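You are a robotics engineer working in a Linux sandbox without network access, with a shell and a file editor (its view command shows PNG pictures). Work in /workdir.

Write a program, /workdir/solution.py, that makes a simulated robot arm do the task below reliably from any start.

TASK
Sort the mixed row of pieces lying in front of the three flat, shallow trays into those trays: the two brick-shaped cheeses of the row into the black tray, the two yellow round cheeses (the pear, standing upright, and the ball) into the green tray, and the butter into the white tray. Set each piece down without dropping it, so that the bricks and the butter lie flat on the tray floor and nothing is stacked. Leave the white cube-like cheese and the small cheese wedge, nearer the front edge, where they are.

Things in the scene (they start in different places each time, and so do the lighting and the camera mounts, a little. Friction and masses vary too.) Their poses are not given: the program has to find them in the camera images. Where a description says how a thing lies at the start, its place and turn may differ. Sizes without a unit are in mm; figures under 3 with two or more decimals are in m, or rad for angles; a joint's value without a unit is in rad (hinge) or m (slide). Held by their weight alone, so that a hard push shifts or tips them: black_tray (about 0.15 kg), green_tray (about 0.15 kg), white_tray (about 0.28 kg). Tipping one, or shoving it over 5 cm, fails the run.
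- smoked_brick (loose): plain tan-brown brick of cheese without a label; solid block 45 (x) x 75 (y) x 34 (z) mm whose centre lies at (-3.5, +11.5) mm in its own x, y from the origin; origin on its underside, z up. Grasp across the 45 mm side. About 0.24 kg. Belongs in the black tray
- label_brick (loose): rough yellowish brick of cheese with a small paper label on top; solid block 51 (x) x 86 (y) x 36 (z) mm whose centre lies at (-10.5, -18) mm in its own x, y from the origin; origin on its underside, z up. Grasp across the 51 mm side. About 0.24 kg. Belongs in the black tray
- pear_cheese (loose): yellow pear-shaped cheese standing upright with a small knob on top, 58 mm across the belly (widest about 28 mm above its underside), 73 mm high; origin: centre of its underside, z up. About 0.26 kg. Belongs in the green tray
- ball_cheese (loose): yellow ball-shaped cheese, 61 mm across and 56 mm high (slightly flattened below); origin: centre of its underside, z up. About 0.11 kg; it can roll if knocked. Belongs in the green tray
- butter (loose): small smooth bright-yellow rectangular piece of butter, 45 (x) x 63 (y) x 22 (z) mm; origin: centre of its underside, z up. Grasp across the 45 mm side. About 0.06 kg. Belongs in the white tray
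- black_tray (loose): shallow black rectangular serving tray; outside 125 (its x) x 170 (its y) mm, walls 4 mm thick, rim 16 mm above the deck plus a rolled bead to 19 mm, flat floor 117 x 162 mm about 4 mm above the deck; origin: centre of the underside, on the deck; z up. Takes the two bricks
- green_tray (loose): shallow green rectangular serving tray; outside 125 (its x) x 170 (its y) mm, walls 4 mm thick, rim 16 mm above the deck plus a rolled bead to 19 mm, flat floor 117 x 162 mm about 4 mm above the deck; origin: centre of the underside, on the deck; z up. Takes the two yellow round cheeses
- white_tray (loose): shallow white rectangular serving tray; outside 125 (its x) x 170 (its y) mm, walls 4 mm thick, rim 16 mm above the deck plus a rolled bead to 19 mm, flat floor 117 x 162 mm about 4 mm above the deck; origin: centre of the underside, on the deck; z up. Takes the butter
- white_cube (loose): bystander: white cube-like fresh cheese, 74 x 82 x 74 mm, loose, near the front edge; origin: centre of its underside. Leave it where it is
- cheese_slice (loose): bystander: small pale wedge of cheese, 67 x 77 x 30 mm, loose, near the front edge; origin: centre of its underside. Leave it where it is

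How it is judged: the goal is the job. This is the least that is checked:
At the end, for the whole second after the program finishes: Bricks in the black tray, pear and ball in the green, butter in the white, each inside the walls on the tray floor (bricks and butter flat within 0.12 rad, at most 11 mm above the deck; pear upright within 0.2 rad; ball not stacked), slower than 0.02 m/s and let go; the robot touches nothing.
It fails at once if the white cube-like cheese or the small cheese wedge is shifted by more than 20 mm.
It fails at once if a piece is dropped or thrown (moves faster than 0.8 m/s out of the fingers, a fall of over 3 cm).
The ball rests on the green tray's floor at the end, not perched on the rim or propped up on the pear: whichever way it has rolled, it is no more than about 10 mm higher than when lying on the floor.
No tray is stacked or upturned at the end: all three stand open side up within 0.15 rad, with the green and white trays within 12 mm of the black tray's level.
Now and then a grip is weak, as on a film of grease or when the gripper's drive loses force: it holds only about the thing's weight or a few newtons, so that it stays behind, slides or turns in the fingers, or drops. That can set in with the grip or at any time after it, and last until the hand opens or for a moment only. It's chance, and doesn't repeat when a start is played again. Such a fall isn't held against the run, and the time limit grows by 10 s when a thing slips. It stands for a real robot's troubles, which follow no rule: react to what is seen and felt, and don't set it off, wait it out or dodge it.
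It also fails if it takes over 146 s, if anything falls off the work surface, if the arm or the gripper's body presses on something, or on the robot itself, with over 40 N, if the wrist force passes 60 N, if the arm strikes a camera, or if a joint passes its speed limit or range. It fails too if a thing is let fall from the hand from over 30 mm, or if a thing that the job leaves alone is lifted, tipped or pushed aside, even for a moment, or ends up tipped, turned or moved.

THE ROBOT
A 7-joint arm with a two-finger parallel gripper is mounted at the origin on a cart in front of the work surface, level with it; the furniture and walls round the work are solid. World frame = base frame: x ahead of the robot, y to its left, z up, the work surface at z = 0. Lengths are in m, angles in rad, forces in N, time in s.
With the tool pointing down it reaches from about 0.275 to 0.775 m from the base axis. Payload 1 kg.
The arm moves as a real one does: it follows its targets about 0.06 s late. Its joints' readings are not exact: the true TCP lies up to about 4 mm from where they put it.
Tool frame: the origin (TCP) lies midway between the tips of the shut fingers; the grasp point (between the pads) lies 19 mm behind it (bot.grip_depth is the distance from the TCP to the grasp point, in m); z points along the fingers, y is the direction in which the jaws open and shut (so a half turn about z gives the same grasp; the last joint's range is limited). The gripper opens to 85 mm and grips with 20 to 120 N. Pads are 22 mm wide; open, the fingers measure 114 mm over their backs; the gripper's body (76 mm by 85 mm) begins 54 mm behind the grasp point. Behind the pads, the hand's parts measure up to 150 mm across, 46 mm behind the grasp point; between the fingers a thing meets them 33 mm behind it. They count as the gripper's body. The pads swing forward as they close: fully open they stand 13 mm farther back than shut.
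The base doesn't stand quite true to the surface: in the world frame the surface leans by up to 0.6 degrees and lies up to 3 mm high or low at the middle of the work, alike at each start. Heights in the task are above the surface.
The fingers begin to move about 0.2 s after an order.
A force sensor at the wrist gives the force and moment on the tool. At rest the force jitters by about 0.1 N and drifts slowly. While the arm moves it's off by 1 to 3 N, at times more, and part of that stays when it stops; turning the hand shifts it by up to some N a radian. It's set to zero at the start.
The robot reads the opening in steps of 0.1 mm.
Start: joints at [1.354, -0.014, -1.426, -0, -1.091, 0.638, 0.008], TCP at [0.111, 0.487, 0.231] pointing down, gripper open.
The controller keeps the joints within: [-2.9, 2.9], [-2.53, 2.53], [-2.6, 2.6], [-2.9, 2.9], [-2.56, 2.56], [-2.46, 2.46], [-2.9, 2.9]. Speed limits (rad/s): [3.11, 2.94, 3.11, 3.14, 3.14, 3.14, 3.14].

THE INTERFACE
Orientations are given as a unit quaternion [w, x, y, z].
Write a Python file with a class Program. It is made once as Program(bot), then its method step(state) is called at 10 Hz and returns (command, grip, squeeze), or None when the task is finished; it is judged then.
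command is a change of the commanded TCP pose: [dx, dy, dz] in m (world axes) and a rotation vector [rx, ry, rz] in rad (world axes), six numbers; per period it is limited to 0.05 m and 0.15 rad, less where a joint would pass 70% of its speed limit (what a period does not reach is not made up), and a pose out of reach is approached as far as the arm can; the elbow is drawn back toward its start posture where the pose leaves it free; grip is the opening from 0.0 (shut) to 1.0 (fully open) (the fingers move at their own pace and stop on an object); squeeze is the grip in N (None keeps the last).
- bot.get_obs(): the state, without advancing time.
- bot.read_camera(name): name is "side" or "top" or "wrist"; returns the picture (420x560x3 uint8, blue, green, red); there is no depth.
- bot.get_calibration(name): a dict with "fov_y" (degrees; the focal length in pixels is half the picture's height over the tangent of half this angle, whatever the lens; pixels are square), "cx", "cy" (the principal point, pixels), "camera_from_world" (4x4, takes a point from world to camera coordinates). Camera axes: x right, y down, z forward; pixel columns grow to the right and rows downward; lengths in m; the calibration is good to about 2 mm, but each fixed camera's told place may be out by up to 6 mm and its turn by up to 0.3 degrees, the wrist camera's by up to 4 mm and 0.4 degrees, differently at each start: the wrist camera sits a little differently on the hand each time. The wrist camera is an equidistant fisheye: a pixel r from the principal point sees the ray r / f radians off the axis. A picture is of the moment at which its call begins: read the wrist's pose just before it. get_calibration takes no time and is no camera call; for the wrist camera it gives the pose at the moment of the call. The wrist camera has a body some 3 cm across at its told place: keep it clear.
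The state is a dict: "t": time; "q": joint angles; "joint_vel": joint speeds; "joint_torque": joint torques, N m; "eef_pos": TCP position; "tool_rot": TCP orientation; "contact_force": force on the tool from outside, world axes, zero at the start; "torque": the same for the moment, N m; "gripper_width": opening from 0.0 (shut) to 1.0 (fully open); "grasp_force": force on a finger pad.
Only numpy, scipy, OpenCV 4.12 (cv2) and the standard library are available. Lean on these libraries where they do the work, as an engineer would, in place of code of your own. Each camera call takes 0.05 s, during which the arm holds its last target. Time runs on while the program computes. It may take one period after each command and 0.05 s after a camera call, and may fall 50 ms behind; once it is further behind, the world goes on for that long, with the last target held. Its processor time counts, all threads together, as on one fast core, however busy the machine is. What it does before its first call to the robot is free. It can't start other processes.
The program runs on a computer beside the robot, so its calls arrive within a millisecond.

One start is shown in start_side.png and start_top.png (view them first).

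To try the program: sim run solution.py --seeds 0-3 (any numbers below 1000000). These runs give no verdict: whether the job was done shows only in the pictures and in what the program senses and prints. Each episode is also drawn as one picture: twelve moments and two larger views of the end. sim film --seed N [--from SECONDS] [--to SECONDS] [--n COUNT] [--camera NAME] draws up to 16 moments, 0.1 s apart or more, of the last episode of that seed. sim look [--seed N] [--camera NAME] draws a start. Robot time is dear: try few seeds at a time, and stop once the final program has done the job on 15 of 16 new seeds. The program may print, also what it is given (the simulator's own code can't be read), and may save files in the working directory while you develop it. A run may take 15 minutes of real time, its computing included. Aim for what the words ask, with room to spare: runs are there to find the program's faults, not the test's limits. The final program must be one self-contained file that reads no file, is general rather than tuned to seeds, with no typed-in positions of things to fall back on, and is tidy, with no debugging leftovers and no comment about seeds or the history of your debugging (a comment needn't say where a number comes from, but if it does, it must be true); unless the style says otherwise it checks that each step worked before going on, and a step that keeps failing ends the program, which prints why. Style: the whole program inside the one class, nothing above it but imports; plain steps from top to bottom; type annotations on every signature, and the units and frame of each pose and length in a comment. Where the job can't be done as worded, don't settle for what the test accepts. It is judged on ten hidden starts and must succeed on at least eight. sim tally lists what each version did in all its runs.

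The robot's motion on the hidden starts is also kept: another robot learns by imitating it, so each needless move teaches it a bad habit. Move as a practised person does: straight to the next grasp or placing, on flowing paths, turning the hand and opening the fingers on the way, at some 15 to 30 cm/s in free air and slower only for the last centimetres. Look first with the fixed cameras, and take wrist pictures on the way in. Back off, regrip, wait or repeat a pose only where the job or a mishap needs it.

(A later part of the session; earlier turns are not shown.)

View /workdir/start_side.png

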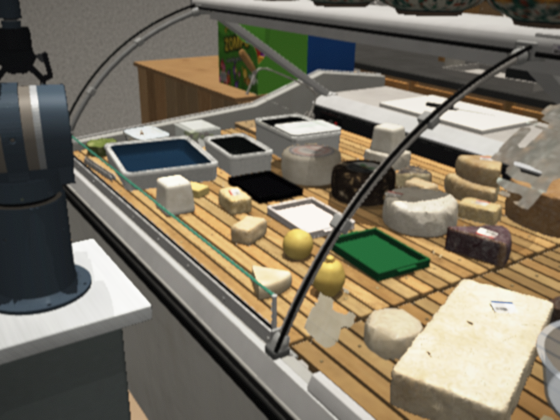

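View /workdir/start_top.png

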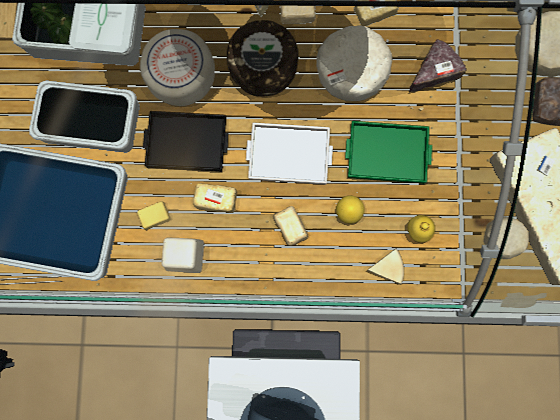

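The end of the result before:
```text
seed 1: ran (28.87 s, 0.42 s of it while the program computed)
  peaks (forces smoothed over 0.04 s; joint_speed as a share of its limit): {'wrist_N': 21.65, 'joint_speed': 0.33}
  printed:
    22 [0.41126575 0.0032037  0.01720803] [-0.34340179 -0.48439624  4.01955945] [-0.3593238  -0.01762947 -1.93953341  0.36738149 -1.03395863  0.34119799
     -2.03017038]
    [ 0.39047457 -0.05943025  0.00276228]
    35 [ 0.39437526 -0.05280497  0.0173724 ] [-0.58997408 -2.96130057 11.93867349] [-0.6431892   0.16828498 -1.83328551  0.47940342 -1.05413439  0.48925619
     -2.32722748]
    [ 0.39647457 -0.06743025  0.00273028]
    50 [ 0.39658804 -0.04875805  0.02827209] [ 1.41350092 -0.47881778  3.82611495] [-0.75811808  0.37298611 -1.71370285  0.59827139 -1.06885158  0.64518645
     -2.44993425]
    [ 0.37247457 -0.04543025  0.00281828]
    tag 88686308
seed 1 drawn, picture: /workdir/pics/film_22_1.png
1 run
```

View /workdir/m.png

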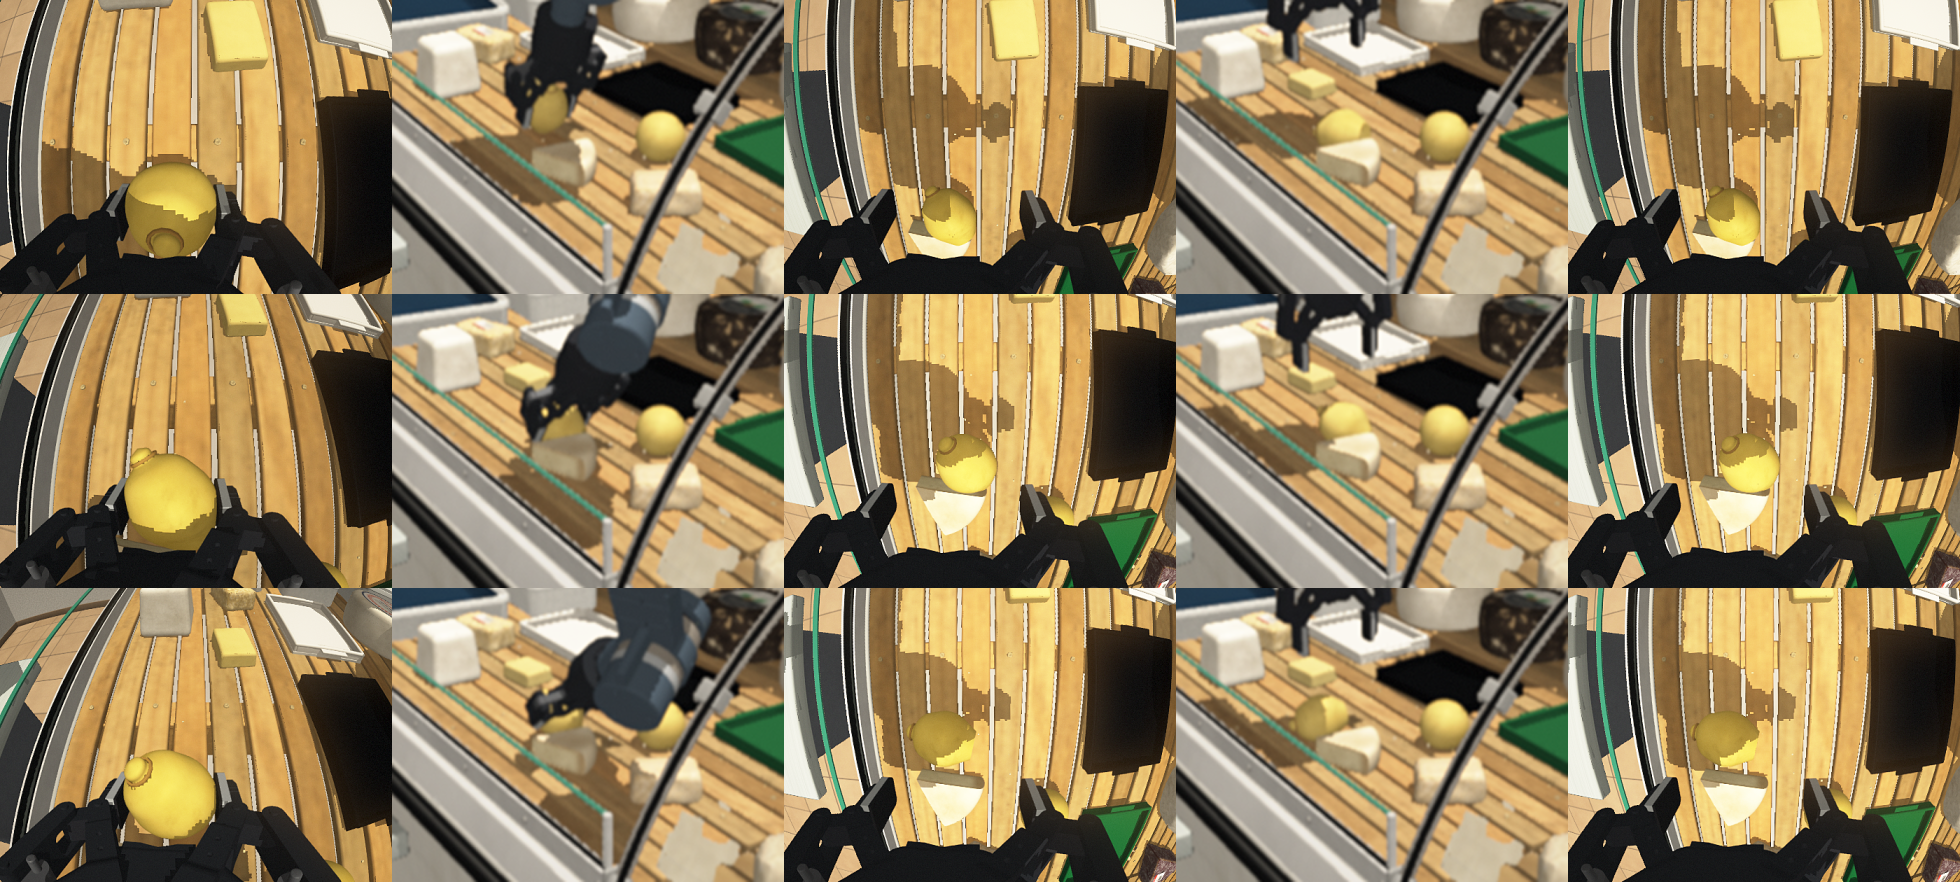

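```bash
cd /workdir; cp solution.py v1.py; python3 - <<'E'
s=open('solution.py').read()
def rep(a,b):
    global s
    assert s.count(a)==1,a
    s=s.replace(a,b)
def sect(a,b,new):
    global s
    i=s.index(a); j=s.index(b,i); s=s[:i]+new+s[j:]
rep("from scipy.ndimage import gaussian_filter\n","from scipy.ndimage import gaussian_filter, map_coordinates\nfrom scipy.optimize import linprog\n")
rep('''"pear": [(0, 0, .031, 0, 0, .002, .029), (0, 0, .066, 0, 0, 0, .007)],''','''"pear": [(0, 0, .029, 0, 0, 0, .029), (0, 0, .041, 0, 0, 0, .022), (0, 0, .066, 0, 0, 0, .007)],''')
rep('''    ROUND = ("pear", "ball")
''','''    ROUND = ("pear", "ball")
    MATE = {"smoked_brick": "label_brick", "label_brick": "smoked_brick", "pear": "ball", "ball": "pear"}
''')
sect("    RIM = .019","    FULL_OPENING",'''    TIE = (.033, .0105)             # m, the tie round the pear's knob: height above the belly's centre, radius

    # Grips, m: height of the pinch above the piece's underside, and the fingertips' reach beyond it.
    GRIP = {"smoked_brick": (.021, .010), "label_brick": (.022, .011), "butter": (.013, .007),
            "pear": (.029, .014), "ball": (.026, .014)}
''')
rep("TRIES = 4 ","TRIES = 6 ")
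sect("        turns = np.arange(160)","        self.script =",'''        self.velocity = np.zeros(6)                         # of the commanded stance, per s
        self.wood: dict[bool, np.ndarray] = {}              # the deck's colour in each camera
        self.directions = self.spread_directions(160)
''')
sect("    def sort_row(","    # ------------------------------------------------------------------ planning",'''    def sort_row(self) -> Generator:
        self.survey()
        self.calibrate_wrist_camera()
        self.stance = self.to_stance(self.hand_pose())
        tries = dict.fromkeys(self.TRAY_OF, 0)
        while waiting := self.still_to_move():
            name, plan = yield from self.choose_next(waiting)
            tries[name] += 1
            if tries[name] > self.TRIES:
                raise RuntimeError(f"{name} is not in its tray after {self.TRIES} attempts")
            mishap = ((yield from self.reach(name, plan))
                      or (yield from self.grasp(name, plan))
                      or (yield from self.carry(name, plan))
                      or (yield from self.set_down(name, plan)))
            if mishap:
                print(f"{self.state['t']:.1f} s, {name}: {mishap}")
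                yield from self.recover(name, plan)
        yield from self.follow()
        print(f"All five pieces are in their trays after {self.state['t']:.1f} s")

    def still_to_move(self) -> list[str]:
        """The pieces that may be moved next; one that fell badly into its tray goes before its mate."""
        waiting = []
        for name in self.TRAY_OF:
            if not self.is_sorted(name):
                mate = self.MATE.get(name)
                blocked = mate and self.is_sorted(mate) and np.ptp(self.free_stretch(mate)) < self.girth(name) + .02
                waiting.append(mate if blocked else name)
        return waiting

    def choose_next(self, waiting: list[str]) -> Generator:
        """Takes the nearest piece, unless it is hemmed in and another is easier."""
        distance = {name: np.linalg.norm(self.centre(name)[:2] - self.stance[:2]) for name in waiting}
        plans = {}
        for name in sorted(waiting, key=distance.get):
            plans[name] = self.plan_transfer(name)
            if plans[name].clearance > .002 and np.hypot(*plans[name].pick[4:]) < .25:
                break
            yield self.advance()
        name, plan = min(plans.items(), key=lambda option: option[1].cost + 2 * distance[option[0]])
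        if plan.clearance < -.008:
            raise RuntimeError(f"no room for the hand to move {', '.join(waiting)}")
        return name, plan

    def reach(self, name: str, plan: SimpleNamespace) -> Generator:
        """Flies to the piece, correcting the aim from a wrist picture on the way in."""
        descent = self.start_route(plan.pick, self.hand_spheres(plan.opening), name, plan.hover)
        yield from self.follow(lambda: self.stance[2] > self.deck(self.stance) + .05 or descent.delay < .05)
        self.opening = plan.opening
        yield from self.follow(lambda: descent.delay < .05)
        view = self.look("wrist")
        yield self.advance()
        if not self.measure(name, view):
            return "not seen as it was expected"
        self.shift_aim(plan.pick, plan.start, self.poses[name])
        plan.start, plan.empty_force = self.poses[name], self.push()
        yield from self.follow(lambda: self.push() > plan.empty_force + 8 or self.time_left() < .12)
        if self.push() > plan.empty_force + 8:
            return "the fingers struck something on the way down"
        plan.empty_force = self.push()
        return None

    def grasp(self, name: str, plan: SimpleNamespace) -> Generator:
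        """Closes the fingers and checks that they grip firmly at the piece's width."""
        self.opening = 0.0
        for _ in range(15):
            before = self.width()
            yield self.advance()
            if self.state["grasp_force"] > .5 and abs(self.width() - before) < .001:
                break
        if abs(self.width() - plan.width) > .007:
            return f"the fingers closed to {self.width() * 1000:.0f} mm"
        if self.state["grasp_force"] < .6 * self.SQUEEZE:
            return "the grip is weak"
        plan.width, plan.grip_force = self.width(), self.state["grasp_force"]
        return None

    def carry(self, name: str, plan: SimpleNamespace) -> Generator:
        """Carries the piece to just above its place, checking the tray and the hold on the way in."""
        tray, heed_weakness = self.TRAY_OF[name], True

        def slipping() -> bool:
            self.poses[name] = self.hand_pose() @ plan.held
            plan.disturbed |= abs(self.state["grasp_force"] - plan.grip_force) > .15 * plan.grip_force
            return self.is_lost(plan) or (heed_weakness and self.state["grasp_force"] < .75 * plan.grip_force)

        for _ in range(4):
            spheres = np.vstack([self.hand_spheres(plan.width), self.piece_spheres(name, plan.held)])
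            above = plan.place + [0, 0, .003, 0, 0, 0]
            descent = self.start_route(above, spheres, name, .035)
            yield from self.follow(lambda: slipping() or descent.delay < .05)
            if slipping():
                self.brake()
                if self.is_lost(plan) or (yield from self.lower_where_safe(name, plan)):
                    return "slipped out of the fingers" if self.is_lost(plan) else "put down as the grip went weak"
                heed_weakness = False
                continue
            view = self.look("wrist")
            yield self.advance()
            expected = self.poses[tray]
            self.poses[name] = view.hand @ plan.held
            if self.measure(tray, view):
                plan.place = self.shift_aim(plan.place, expected, self.poses[tray])
            if self.check_hold(name, plan, view):
                self.brake()
                continue
            if not plan.disturbed:
                heed_weakness = False
                yield from self.follow(lambda: slipping() or self.push() > plan.empty_force + 6)
            self.strokes = [stroke for stroke in self.strokes if stroke is not descent]
            yield from self.follow(lambda: self.is_lost(plan))
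            break
        return "slipped out of the fingers" if self.is_lost(plan) else None

    def check_hold(self, name: str, plan: SimpleNamespace, view: SimpleNamespace) -> bool:
        """Notes whether the piece has moved in the fingers; True if the pear has turned and got a new place."""
        pose, score = self.fit(name, self.poses[name], view)
        plan.disturbed |= score < .45 or np.linalg.norm(pose[:3, 3] - self.poses[name][:3, 3]) > .005
        if name != "pear" or score < .45:
            return False
        axis = self.pear_axis(pose, view)
        if axis is None or axis @ pose[:3, 2] > np.cos(.12):
            return False
        plan.held = np.linalg.inv(view.hand) @ self.pear_pose(self.centre(name), axis)
        _, plan.place, _, _ = self.best_place(name, np.linalg.inv(plan.held)[None], self.stance[None], np.zeros(1), plan.width)
        return True

    def lower_where_safe(self, name: str, plan: SimpleNamespace) -> Generator:
        """Lowers a weakly held piece straight down if it can lie flat there; returns whether it did."""
        stop = self.destination()
        pose = self.to_pose(stop) @ plan.held
        drop = np.array([0, 0, min(self.settle(name, pose)[2, 3] - pose[2, 3], 0), 0, 0, 0])
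        spheres = np.vstack([self.hand_spheres(plan.width + .008), self.piece_spheres(name, plan.held)])
        if pose[2, 2] < .99 or self.room((stop + drop)[None], spheres, self.obstacles(name))[0, :-1].min() < .002:
            return False
        self.add_stroke(drop, self.stroke_time(-drop[2]) + .2)
        yield from self.follow(lambda: self.is_lost(plan) or (self.velocity[2] < 0 and self.push() > plan.empty_force + 6))
        return True

    def set_down(self, name: str, plan: SimpleNamespace) -> Generator:
        """Lowers the piece until the tray bears it, lets go, and checks it while rising."""
        while self.push() < plan.empty_force + 4 and self.stance[2] > plan.place[2] - .006:
            if self.is_lost(plan):
                return "slipped out of the fingers"
            self.add_stroke([0, 0, -.0025 if self.stance[2] > plan.place[2] + .005 else -.001, 0, 0, 0], self.PERIOD)
            yield self.advance()
        self.poses[name] = self.settle(name, self.hand_pose() @ plan.held)
        yield from self.let_go(plan.width + .008)
        self.add_stroke([*(-.06 * self.to_pose(self.stance)[:3, 2]), 0, 0, 0], .8)
        for _ in range(4):
            yield self.advance()
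        view = self.look("wrist")
        yield self.advance()
        if not (self.measure(name, view) and self.is_sorted(name)):
            return "does not lie as it should in the tray"
        mate = self.MATE.get(name)
        if mate and self.is_sorted(mate) and self.measure(mate, view) is False:
            return f"{mate} has moved"
        return None

    def let_go(self, opening: float) -> Generator:
        """Opens the fingers to `opening` (m) and takes the arm's pressure off."""
        self.opening = min(opening, self.FULL_OPENING)
        if not self.strokes:
            self.add_stroke([0, 0, max(0.0, self.state["eef_pos"][2] - self.stance[2]), 0, 0, 0], self.PERIOD)
        for _ in range(15):
            yield self.advance()
            if self.width() > self.opening - .002:
                return
        raise RuntimeError("the fingers do not open")

    def recover(self, name: str, plan: SimpleNamespace) -> Generator:
        """Frees the hand after a mishap and finds out where the piece, and anything it hit, now lies."""
        self.brake()
        if self.push() > plan.empty_force + 8 and self.opening > 0:
            self.strokes = [self.stroke([0, 0, .02, 0, 0, 0], .3)]
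            yield from self.follow()
        elif self.opening == 0:
            at_start = np.linalg.norm(self.stance[:2] - plan.pick[:2]) < .03
            yield from self.let_go(plan.opening if at_start or self.is_lost(plan) else plan.width + .008)
            yield from self.follow()
            self.poses[name] = plan.start
            if at_start and self.measure(name, self.look("wrist")):
                self.poses[name] = self.settle(name, self.poses[name])
                return
        for height in (.10, .17):       # m, of the TCP above the deck
            goal = np.r_[min(self.stance[0], .68 - height), max(self.stance[1], -.21), height, self.stance[3], 0, 0]
            self.start_route(goal, self.hand_spheres(self.opening), "", 0.0)
            yield from self.follow(lambda: self.stance[2] > .07)
            self.opening = self.FULL_OPENING
            yield from self.follow()
            last = None
            for _ in range(8):          # until it has stopped rolling
                view = self.look("wrist")
                moved = [other for other in self.TRAY_OF if other != name and self.measure(other, view) is False]
                found = self.relocate(name, view) or self.relocate(name, self.look("top"))
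                if not found:
                    break
                if name not in self.ROUND or (last is not None and np.linalg.norm(self.centre(name) - last) < .002):
                    for tray in self.TRAYS:
                        self.measure(tray, view)
                    for other in moved:
                        self.relocate(other, view)
                    self.poses[name] = self.settle(name, self.poses[name])
                    return
                last = self.centre(name)
                for _ in range(2):
                    yield self.advance()
        raise RuntimeError(f"{name} is not to be found at rest")

    def is_lost(self, plan: SimpleNamespace) -> bool:
        return self.width() < plan.width - .008 or (self.state["grasp_force"] == 0 and self.width() < plan.width - .003)

    def is_sorted(self, name: str) -> bool:
        """Whether the piece stands level on its tray's floor, inside the walls."""
        in_tray = np.linalg.inv(self.poses[self.TRAY_OF[name]]) @ self.poses[name]
        reach = np.abs(self.apply(in_tray, self.surface(self.PARTS[name][0]))[:, :2]).max(axis=0)
        slack = .004 if name in self.ROUND else .002
        return bool(in_tray[2, 2] > .995 and in_tray[2, 3] < self.FLOOR + .004
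                    and np.all(reach < np.add(self.FLOOR_HALF, slack)))

    def free_stretch(self, name: str) -> tuple[float, float]:
        """The longer stretch of floor (from, to; m along the tray's y) that a piece leaves in its tray."""
        in_tray = np.linalg.inv(self.poses[self.TRAY_OF[name]]) @ self.poses[name]
        taken, end = self.apply(in_tray, self.surface(self.PARTS[name][0]))[:, 1], self.FLOOR_HALF[1]
        return max((-end, taken.min()), (taken.max(), end), key=np.ptp)

''')
sect("    def plan_transfer(","    def start_route(",'''    def plan_transfer(self, name: str) -> SimpleNamespace:
        """Chooses the grip and the place with the most room and the least turning and leaning.

        A shallower grip, or one across the long side, is tried only if the usual one has no room.
        """
        piece, obstacles, plans = self.poses[name], self.obstacles(name), []
        top = max(self.apply(piece, self.surface(part))[:, 2].max() for part in self.PARTS[name])
        for side, lift in ((0, 0), (0, .009), (1, 0), (1, .009)):
            width = self.girth(name, side)
            if side and (name in self.ROUND or width > self.FULL_OPENING - .009):
                break
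            opening = min(width + (.014 if lift else .020), self.FULL_OPENING)
            grips, picks, cost = self.grip_options(name, side, lift)
            hover = top + .04 - picks[:, 2].mean()
            room = self.room(picks, self.hand_spheres(opening), obstacles, hover)
            cost += self.crowding(room).sum(axis=1) + .6 * np.abs(picks[:, 3] - self.stance[3]) + 200 * lift + side
            best, place, cost, place_room = self.best_place(name, grips, picks, cost, width)
            plans.append(SimpleNamespace(start=piece, pick=picks[best], place=place, held=np.linalg.inv(grips[best]),
                                         width=width, opening=opening, hover=hover, cost=cost, disturbed=False,
                                         empty_force=self.push(), clearance=min(place_room, room[best].min())))
            if plans[-1].clearance > .002:
                break
        return min(plans, key=lambda plan: plan.cost)

    def grip_options(self, name: str, side: int, lift: float) -> tuple[np.ndarray, np.ndarray, np.ndarray]:
        """Returns hand poses in the piece's frame, the stances that take them, and their costs.

        The jaws span the piece's axis `side`, `lift` (m) higher than usual. A pitch about the jaws'
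        axis stays with the piece; a roll is squared up by the closing pads.
        """
        height, depth = self.GRIP[name]
        yaws, pitches, rolls = (90 - 90 * side, 270 - 90 * side), range(-24, 25, 6), (0, 4, -4, 8, -8)
        if name == "pear" and self.poses[name][2, 2] < .9:      # toppled: the camera must face its knob
            yaws, pitches, rolls = (180,), range(45, 101, 5), (0,)
        elif name in self.ROUND:
            yaws, rolls = range(0, 360, 15), (0,)
        yaw, pitch, roll = np.radians(list(product(yaws, pitches, rolls))).T
        if name not in self.ROUND:
            height = height + lift + .008 * np.abs(np.sin(pitch)) + .02 * np.abs(np.sin(roll))
        else:
            depth -= lift
        pinch = np.c_[0 * yaw, 0 * yaw, height + 0 * yaw]
        to_tcp = self.make_pose([0, 0, depth + self.pad_setback(self.girth(name, side))])
        grips = self.make_pose(pinch, Rotation.from_euler("ZXY", np.c_[yaw, np.pi + 0 * roll, pitch])) @ to_tcp
        rolled = self.make_pose(pinch, Rotation.from_euler("ZXY", np.c_[yaw, np.pi + roll, pitch])) @ to_tcp
        picks = self.to_stance(self.poses[name] @ rolled)
        return grips, picks, 8 * np.abs(roll) + self.strain(picks)

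    def best_place(self, name: str, grips: np.ndarray, picks: np.ndarray, pick_cost: np.ndarray,
                   width: float) -> tuple[int, np.ndarray, float, float]:
        """Pairs grips with spots in the tray; returns the best grip's index, the stance, its cost and its room (m)."""
        obstacles = self.obstacles(name)
        spots, spot_cost = self.spot_options(name, obstacles)
        grip, spot = (index.ravel() for index in np.meshgrid(np.argsort(pick_cost)[:60], np.arange(len(spots))))
        places = self.to_stance(spots[spot] @ grips[grip])
        cost = pick_cost[grip] + spot_cost[spot] + self.strain(places) + .8 * np.abs(places[:, 3] - picks[grip, 3])
        order, best, best_cost, best_room = np.argsort(cost), 0, np.inf, 0.0
        for first in range(0, min(len(order), 640), 80):
            batch = order[first:first + 80]
            if cost[batch[0]] > best_cost:
                break
            room = self.room(places[batch], self.hand_spheres(width + .008), obstacles, .05)
            total = cost[batch] + self.crowding(room).sum(axis=1)
            if total.min() < best_cost:
                best, best_cost, best_room = batch[total.argmin()], total.min(), room[total.argmin()].min()
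        return grip[best], places[best], best_cost, best_room

    def spot_options(self, name: str, obstacles: tuple) -> tuple[np.ndarray, np.ndarray]:
        """Returns poses for the piece on its tray's floor, and their costs."""
        tray, mate = self.poses[self.TRAY_OF[name]], self.MATE.get(name)
        outline = self.surface(self.PARTS[name][0])
        is_brick = name.endswith("brick")
        spots = []      # (y in the tray's frame, yaw in the tray's frame, cost)
        for yaw in np.radians(np.arange(0, 360, 90 if is_brick else 30)):
            half = np.abs(outline[:, :2] @ [np.sin(yaw), np.cos(yaw)]).max()
            if mate is None:
                spots += [(0.0, yaw, 0.0), (.025, yaw, .3)]
            elif self.is_sorted(mate):
                spots.append((np.mean(self.free_stretch(mate)), yaw, 0.0))
            elif half < .035:       # at one end, leaving the rest for its mate
                end = self.FLOOR_HALF[1] - half - (.020 if is_brick else .013)
                spots += [(end, yaw, 0.0), (-end, yaw, 0.0)]
        leans = [0.0] if name in self.ROUND else np.radians([0, 4, 8, 12])
        y, yaw, cost, lean = np.array([(*spot, lean) for spot in spots for lean in leans]).T
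        poses = tray @ self.make_pose(np.c_[0 * y, y, self.FLOOR + 0 * y], Rotation.from_euler("z", yaw))
        poses[:, :3, :3] = Rotation.from_euler("x", -lean).as_matrix() @ poses[:, :3, :3]
        poses[:, 2, 3] = self.deck(poses[:, :2, 3]) + self.FLOOR + outline[:, 2].min()
        poses[:, 2, 3] -= (poses[:, 2, :3] @ outline.T).min(axis=1)
        cost = cost + 12 * lean
        if name == "pear" and self.poses[name][2, 2] < .9:      # a last resort: lay it down again, pointing a handier way
            lying = [self.pear_pose(pose[:3, 3] + [0, 0, self.GRIP[name][0]], np.array([np.cos(way), np.sin(way), 0]))
                     for pose in poses[yaw == 0] for way in np.radians([120, 180, 240])]
            poses, cost = np.concatenate([poses, lying]), np.r_[cost, [12.0] * len(lying)]
        spheres = self.piece_spheres(name, np.eye(4))
        gaps = self.gaps(self.apply(poses, spheres[:, :3]), spheres[:, 3], obstacles)
        return poses, cost + self.crowding(gaps - .002).sum(axis=1)

''')
rep('''        start = self.stance + sum(stroke.change * (1 - self.ease(-stroke.delay / stroke.duration))
                                  for stroke in self.strokes)
''','''        start = self.destination()
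''')
rep('''        for extra, bow in product(''','''        if distance < .008 and np.linalg.norm(across[3:]) < .15:       # already above the goal
            hover = min(hover, max(start[2] - goal[2], 0.0))
        for extra, bow in product(''')
sect('''    @staticmethod
    def out_of_range''',"    def room(",'''    def strain(self, stances: np.ndarray) -> np.ndarray:
        """The cost of leaning the hand, prohibitive where the arm's reach or its last joint would run out."""
        hands = self.to_pose(stances)
        wrist = hands[:, :3, 3] - self.WRIST * hands[:, :3, 2]
        reach = np.hypot(wrist[:, 0], wrist[:, 1])
        twist = np.abs(stances[:, 3] - np.arctan2(wrist[:, 1], wrist[:, 0]))
        inward = np.hypot(stances[:, 0], stances[:, 1]) - reach
        return 1.6 * np.hypot(stances[:, 4], stances[:, 5]) + 100 * ((twist > 2.55) | (reach < .3) | (reach > .76) | (inward > .22))

''')
rep('''    PERIOD = .1 ''','''    WRIST = .3125                   # m, from the TCP back to the axis of the arm's sixth joint
    PERIOD = .1 ''')
rep("wrist = hands[:, :3, 3] + .3125 * up","wrist = hands[:, :3, 3] + self.WRIST * up")
rep("for each stance (rows) and obstacle (columns).","for each stance (rows) and obstacle (columns; the deck is last).")
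rep('''        points, radii = centres.reshape(-1, 3).astype(np.float32), np.tile(radii, len(hands))
''','''        over_deck = (centres[..., 2] - radii - self.deck(centres)).min(axis=1) + .006     # fingertips may come close
        return np.c_[self.gaps(centres, radii, obstacles), over_deck]

    @staticmethod
    def gaps(centres: np.ndarray, radii: np.ndarray, obstacles: tuple) -> np.ndarray:
        """The gaps (m, up to 0.03) between each set of spheres (rows; centres in m, world) and each obstacle (columns)."""
        points, radii = centres.reshape(-1, 3).astype(np.float32), np.tile(radii, len(centres))
''')
rep("len(gaps), len(hands), -1)","len(gaps), len(centres), -1)")
rep('''    def stroke_time(''','''    def shift_aim(self, stance: np.ndarray, expected: np.ndarray, seen: np.ndarray) -> np.ndarray:
        """Bends the move to `stance` for a thing seen off its expected pose; returns the new stance."""
        aim = self.to_stance(seen @ np.linalg.inv(expected) @ self.to_pose(stance))
        self.add_stroke(aim - stance, .3)
        return aim

    def brake(self) -> None:
        """Replaces the moves under way by a stop within 0.2 s."""
        self.strokes = [self.stroke(self.velocity * .4 / 1.5, .4, -.2)] if np.abs(self.velocity).max() > .03 else []

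    def destination(self) -> np.ndarray:
        """The stance at which the moves under way will end."""
        return self.stance + sum(stroke.change * (1 - self.ease(-stroke.delay / stroke.duration)) for stroke in self.strokes)

    def time_left(self) -> float:
        return max((stroke.delay + stroke.duration for stroke in self.strokes), default=0.0)

    def stroke_time(''')
sect("        before = self.to_pose(self.stance)","        return np.r_[after",'''        change = np.zeros(6)
        for stroke in self.strokes:
            done = self.ease(-stroke.delay / stroke.duration)
            stroke.delay -= self.PERIOD
            change += stroke.change * (self.ease(-stroke.delay / stroke.duration) - done)
        self.strokes = [stroke for stroke in self.strokes if stroke.delay + stroke.duration > 1e-6]
        before, after = self.to_pose(self.stance), self.to_pose(self.stance + change)
        self.stance, self.velocity = self.stance + change, change / self.PERIOD
''')
rep('''    def hand_pose(''','''    def push(self) -> float:
        """The upward force on the tool, N."""
        return self.state["contact_force"][2]

    def hand_pose(''')
sect("        colour = cv2.remap(","        if view.is_wrist:\n            hand =",'''        colour = cv2.remap(view.picture, pixels, None, cv2.INTER_LINEAR)
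        if view.is_wrist not in self.wood:
            ratios = self.colour_ratios(view.picture[::4, ::4], view.is_wrist)[..., :2]
            self.wood[view.is_wrist] = np.median(ratios[np.all(np.abs(ratios - (-.28, -.68)) < (.12, .3), axis=2)], axis=0)
        gain, offset = np.float32([160, 100, 40]), np.float32([128, 160, 0])
        coded = np.clip(self.colour_ratios(colour, view.is_wrist) * gain + offset, 0, 255).astype(np.uint8)
        ratios = (cv2.medianBlur(coded, 2 * round(.005 / cell) + 1) + .5 - offset) / gain - [*self.wood[view.is_wrist], 0]
        patch = SimpleNamespace(view=view, corner=np.array([x0, y0]), z=z, cell=cell, colour=colour.astype(np.float32),
                                greener=ratios[..., 0], bluer=ratios[..., 1], light=ratios[..., 2],
                                visible=np.all((pixels > 1) & (pixels < np.array(view.picture.shape[1::-1]) - 2), axis=2))
''')
rep('''    def silhouette(''','''    @staticmethod
    def colour_ratios(picture: np.ndarray, soft_highlights: bool) -> np.ndarray:
        """Per pixel: log(green / red), log(blue / green) and log(brightness)."""
        levels = np.arange(256, dtype=np.float32)
        if soft_highlights:     # undo the wrist camera's roll-off
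            levels[205:] = 204 - 51 * np.log(np.maximum(255.5 - levels[205:], 1) / 51)
        blue, green, red = np.log(levels + 3)[picture].transpose(2, 0, 1)
        return np.dstack([green - red, blue - green, np.maximum(red, green)])

    def silhouette(''')
rep("        return (np.abs(bluer - .35) < .25) & (greener > .02)","        palest = .45 if patch.view.is_wrist else .6\n        return (bluer > .1) & (bluer < palest) & (greener > .02)")
sect('''        """Slides each pose by up to''',"    def search(",'''        """Slides each pose by up to `travel` (m) to cover the most evidence, and returns the best.

        Where the evidence leaves a choice, it stays near the first pose.
        """
        best, best_score, pad = poses[0], -np.inf, round(travel / patch.cell)
        padded = cv2.copyMakeBorder((evidence * patch.visible).astype(np.float32), *[pad] * 4, cv2.BORDER_CONSTANT)
        straying = .1 * np.square(np.mgrid[-pad:pad + 1, -pad:pad + 1]).sum(axis=0)
        for rank, pose in enumerate(poses):
            mask = self.silhouette(patch, self.PARTS[name], pose)
            column, row, columns, rows = cv2.boundingRect(mask)
            if not rows:
                continue
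            window = padded[row:row + rows + 2 * pad, column:column + columns + 2 * pad]
            template = mask[row:row + rows, column:column + columns].astype(np.float32)
            scores = cv2.GaussianBlur(cv2.matchTemplate(window, template, cv2.TM_CCORR), (0, 0), 1.0) - straying - 2 * (rank > 0)
            _, score, _, (j, i) = cv2.minMaxLoc(scores)
            if score > best_score:
                around = np.pad(scores, 1, "edge")[i:i + 3, j:j + 3]
                fine = [(line[2] - line[0]) / max(4 * line[1] - 2 * line[0] - 2 * line[2], 1e-6)
                        for line in (around[:, 1], around[1])]
                best, best_score = self.make_pose([*((np.array([i, j]) - pad + fine) * patch.cell), 0]) @ pose, score
        return best

''')
rep("poses: Iterable[np.ndarray],\n              travel: float) -> tuple[np.ndarray, float]:","poses: list[np.ndarray],\n              travel: float) -> np.ndarray:")
rep("        middle = patch.corner + np.array(patch.visible.shape) * patch.cell / 2\n","")
sect("    def fit(","    def survey(",'''    def fit(self, name: str, pose: np.ndarray, view: SimpleNamespace) -> tuple[np.ndarray, float]:
        """Fits the thing's outline to the picture near `pose`; returns the pose and a score up to 1.

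        The colours of the thing and of its surroundings are learned from the picture itself. The
        score is NaN if too little of the thing is in view to tell.
        """
        part = self.PARTS[name][0]
        x, y, z = centre = self.apply(pose, np.array([part[:3]]))[0]
        if np.linalg.norm((centre - view.eye)[:2]) > 1.5 * (view.eye - centre)[2]:
            return pose, np.nan
        span = np.hypot(part[3], part[4]) + part[6] + .045
        patch = self.rectify(view, (x - span, x + span, y - span, y + span), z, span / 72)
        for piece in self.TRAY_OF.keys() & self.poses.keys() - {name}:
            is_nearer = np.linalg.norm(self.centre(piece) - view.eye) < np.linalg.norm(centre - view.eye)
            if name in self.TRAYS or (is_nearer and name in self.ROUND and piece in self.ROUND):
                self.hide(patch, piece, self.poses[piece])
        shape = (24, 32, 10)
        bins = np.ravel_multi_index([((patch.greener + .2) / .03).astype(int), ((patch.bluer + .9) / .06).astype(int),
                                     ((patch.light - 3) / .3).astype(int)], shape, mode="clip")
        turns = [(0, -4, 4, -8, 8), (0, -1, 1, -2, 2, -3, 3)]       # degrees, per round
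        if name in self.ROUND:
            turns = [range(0, 360, 15), (0, -4, 4, -8, 8)] if pose[2, 2] < .5 else [(0,), (0,)]
        for band, travel, angles in zip((.008, .003), (.018, .005), turns):
            mask = self.silhouette(patch, self.PARTS[name], pose)
            depth = (cv2.distanceTransform(mask, cv2.DIST_L2, 3) - cv2.distanceTransform(1 - mask, cv2.DIST_L2, 3)) * patch.cell
            inside, outside = patch.visible & (depth > band), patch.visible & (depth < -band) & (depth > -band - .018)
            border = (depth < 0) & (depth > -.008)
            if not (inside.any() and outside.any()) or patch.visible[border].mean() < .3:
                return pose, np.nan
            own, other = (gaussian_filter(np.bincount(bins[cells], minlength=np.prod(shape)).reshape(shape) / cells.sum(),
                                          (.8, .8, 1.2), mode="nearest").ravel()[bins] for cells in (inside, outside))
            evidence = (own - other) / (own + other + 1e-4)
            pose = self.match(patch, evidence, name, [self.turned(name, pose, angle) for angle in np.radians(angles)], travel)
        contrast = (evidence[inside].mean() - evidence[outside].mean()) / 2
        return pose, float(contrast * min(1.0, self.looks_like(name, patch)[inside].mean() / .3))

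    def measure(self, name: str, view: SimpleNamespace) -> bool | None:
        """Updates the thing's pose from a wrist picture; returns whether it was there, None if out of view."""
        pose, score = self.fit(name, self.poses[name], view)
        if np.isnan(score):
            return None
        if score < .45:
            return False
        if name == "pear" and pose[2, 2] > .9 and not self.stands_upright(pose, view):
            return False
        if name not in self.seen_close:     # the top camera's error is shared by what it alone has seen
            shift = self.make_pose(pose[:3, 3] - self.poses[name][:3, 3])
            for other in self.poses.keys() - self.seen_close:
                self.poses[other] = shift @ self.poses[other]
            self.seen_close.add(name)
        self.poses[name] = pose
        return True

    def relocate(self, name: str, view: SimpleNamespace) -> bool:
        """Searches the picture for a piece that is no longer where it was; returns whether it was found."""
        patch = self.rectify(view, np.add(self.DECK_AREA, (-.01, .06, -.06, .03)), .028, .003)
        for other in self.poses.keys() - {name, *self.TRAYS}:
            self.hide(patch, other, self.poses[other])
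        pose, score = self.search(name, patch)
        if score < .5:
            return False
        for _ in range(2):
            pose, score = self.fit(name, self.settle(name, pose), view)
        if name == "pear" and view.is_wrist and not self.stands_upright(pose, view):
            pose, score = self.fit(name, self.pear_pose(pose[:3, 3] + [0, 0, self.GRIP[name][0]], np.eye(3)[0]), view)
        if not score > .45:
            return False
        self.poses[name] = pose
        self.seen_close.add(name)
        return True

    def pear_axis(self, pose: np.ndarray, view: SimpleNamespace) -> np.ndarray | None:
        """The direction (world) in which the pear's knob points, from its dark tie; None if that does not show."""
        centre = self.apply(pose, np.array([self.PARTS["pear"][0][:3]]))[0]
        sight = view.eye - centre
        axes = self.spread_directions(6000)
        axes = axes[axes @ sight > .35 * np.linalg.norm(sight)]
        first = np.cross(axes, sight)
        first /= np.linalg.norm(first, axis=1, keepdims=True)
        angles = np.linspace(0, 2 * np.pi, 20, endpoint=False)[:, None, None]
        ties = centre + self.TIE[0] * axes + self.TIE[1] * (np.cos(angles) * first + np.sin(angles) * np.cross(axes, first))
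        green = np.log(view.picture[..., 1].astype(np.float32) + 3)
        lines = np.minimum(cv2.morphologyEx(cv2.GaussianBlur(green, (0, 0), .8), cv2.MORPH_BLACKHAT, np.ones((9, 9))), .2)
        lines = cv2.GaussianBlur(lines * (view.picture[..., 1] > 1.6 * view.picture[..., 0] + 5), (0, 0), 1.5)
        scores = map_coordinates(lines, self.project(view, ties.reshape(-1, 3)).T[::-1], order=1).reshape(20, -1).mean(axis=0)
        return axes[scores.argmax()] if scores.max() > .04 else None

    def stands_upright(self, pose: np.ndarray, view: SimpleNamespace) -> bool:
        axis = self.pear_axis(pose, view)
        return axis is not None and axis[2] > np.cos(.35)

''')
sect("    def settle(","    def surface(",'''    def settle(self, name: str, pose: np.ndarray) -> np.ndarray:
        """The pose in which a piece at `pose` rests on the deck, a tray's floor, a rim or another piece."""
        _, _, height, half_x, half_y, _, radius = self.PARTS[name][0]
        centre = self.apply(pose, np.array([[0, 0, height]]))[0]
        level = self.on_deck(centre[:2], np.arctan2(-pose[0, 1], pose[1, 1]))
        x, y = (grid.ravel() for grid in np.meshgrid(*(np.linspace(-1, 1, 21) * (half + radius - .004) for half in (half_x, half_y))))
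        points, support = self.apply(level, np.c_[x, y, 0 * x]), np.zeros(len(x))
        for other in self.poses.keys() - {name}:
            local = self.apply(np.linalg.inv(self.poses[other]), points)
            for part in np.array(self.PARTS[other]):
                outside = np.linalg.norm(np.maximum(np.abs(local[:, :2] - part[:2]) - part[3:5], 0), axis=1)
                covered = outside <= part[6] * (other in self.TRAYS) / 2
                support[covered] = np.maximum(support[covered], self.poses[other][2, 3] + part[2] + part[5] + part[6] - level[2, 3])
        if name in self.ROUND:
            sag = radius - np.sqrt(np.maximum(radius ** 2 - x ** 2 - y ** 2, 0))
            level[2, 3] += max((support - sag)[np.hypot(x, y) < radius - .004].max(), 0)
            if name == "pear" and pose[2, 2] < .9:
                return self.pear_pose(level[:3, 3] + [0, 0, height], pose[:3, 2])
            return level
        # The underside is the plane that clears every support and is lowest at the centre.
        lift, slope_x, slope_y = linprog([1, 0, 0], -np.c_[1 + 0 * x, x, y], -support, bounds=[(0, None), (-.7, .7), (-.7, .7)]).x
        tilted = level @ self.make_pose([0, 0, lift], Rotation.from_rotvec([np.arctan(slope_y), -np.arctan(slope_x), 0]))
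        tilted[:2, 3] -= height * tilted[:2, 2]
        return tilted

    def pear_pose(self, centre: np.ndarray, axis: np.ndarray) -> np.ndarray:
        """The pear's pose from its belly's centre (m, world) and its knob's direction; its y axis is level."""
        rotation = Rotation.from_euler("ZY", [np.arctan2(axis[1], axis[0]), np.arccos(np.clip(axis[2], -1, 1))])
        return self.make_pose(centre - self.PARTS["pear"][0][2] * axis, rotation)

    def centre(self, name: str) -> np.ndarray:
        """The middle (m, world) of the thing's main part."""
        return self.apply(self.poses[name], np.array([self.PARTS[name][0][:3]]))[0]

    def girth(self, name: str, side: int = 0) -> float:
        """The piece's size (m) along its own axis `side`."""
        return 2 * (self.PARTS[name][0][3 + side] + self.PARTS[name][0][6])

    @staticmethod
    def spread_directions(count: int) -> np.ndarray:
        """Unit vectors spread evenly over the sphere."""
        rise, angle = 1 - (2 * np.arange(count) + 1) / count, np.pi * (3 - np.sqrt(5)) * np.arange(count)
        return np.c_[np.sqrt(1 - rise ** 2) * np.cos(angle), np.sqrt(1 - rise ** 2) * np.sin(angle), rise]

''')
sect('''    @staticmethod
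    def turned''',"    def to_pose(",'''    def turned(self, name: str, pose: np.ndarray, angle: float) -> np.ndarray:
        """The thing's pose turned by `angle` (rad) about the vertical through its middle."""
        middle = self.apply(pose, np.array([self.PARTS[name][0][:3]]))[0]
        return self.make_pose(middle, Rotation.from_euler("z", angle)) @ self.make_pose(-middle) @ pose

''')
open('solution.py','w').write(s)
E
cat > t5.py <<'E'
from rep import *
r=ld('88686308'); p=Program(None); ims=[]
V=[v for v in r['V'][2:] if v.is_wrist]
for i,v in enumerate(V):
    p.poses=dict(v.poses); t0=time.process_time()
    if i%4==1:
        p.poses['pear']=v.hand@p.make_pose([0,0,.0114],solution.Rotation.from_euler('x',np.pi)); pose,sc=p.fit('pear',p.poses['pear'],v); p.poses['pear']=pose; ok=sc
    else: ok=p.relocate('pear',v)
    t1=time.process_time(); ax=p.pear_axis(p.poses['pear'],v)
    print(i,ok,p.centre('pear'),p.poses['pear'][:3,2],ax,'%.3f %.3f'%(t1-t0,time.process_time()-t1))
    im=draw(p,v,['pear'])
    if ax is not None: cv2.circle(im,tuple(p.project(v,(p.centre('pear')+.033*ax)[None])[0].astype(int)),3,(255,0,0),-1)
    ims.append(im[130:,100:460])
cv2.imwrite('m.png',cv2.resize(np.vstack([np.hstack(ims[i:i+4]) for i in range(0,len(ims),4)]),None,fx=1.2,fy=1.2))
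E
OMP_NUM_THREADS=1 python3 t5.py
```

View /workdir/m.png

```text
0 True [ 0.441 -0.005  0.032] [0. 0. 1.] [ 0.004 -0.041  0.999] 0.081 0.011
1 0.9964903858491612 [ 0.41  -0.004  0.034] [-0.    -0.376  0.926] [-0.018 -0.474  0.881] 0.020 0.015
2 True [ 0.394 -0.065  0.032] [-0.5    0.866  0.   ] [ 0.95  -0.025  0.312] 0.141 0.013
3 True [ 0.394 -0.065  0.032] [-0.5    0.866  0.   ] [0.94  0.005 0.342] 0.100 0.010
4 True [ 0.395 -0.067  0.032] [-0.5    0.866  0.   ] [0.859 0.488 0.158] 0.110 0.012
5 0.96488157627338 [ 0.39  -0.061  0.032] [-0.    -0.576  0.817] [-0.471  0.599  0.648] 0.013 0.012
6 True [ 0.397 -0.065  0.032] [-0.707  0.707  0.   ] [0.691 0.716 0.097] 0.114 0.011
7 True [ 0.397 -0.065  0.032] [-0.707  0.707  0.   ] [0.701 0.699 0.144] 0.117 0.013
8 True [ 0.397 -0.065  0.032] [-0.707  0.707  0.   ] [-0.743  0.315  0.59 ] 0.113 0.012
9 0.9883919319792003 [ 0.394 -0.063  0.04 ] [-0.    -0.768  0.641] [-0.438  0.097  0.894] 0.017 0.013
10 True [ 0.377 -0.044  0.032] [-0.982  0.191  0.   ] [ 0.349 -0.703  0.619] 0.136 0.012
11 True [ 0.377 -0.044  0.032] [-0.982  0.191  0.   ] [ 0.359 -0.671  0.649] 0.113 0.012
```

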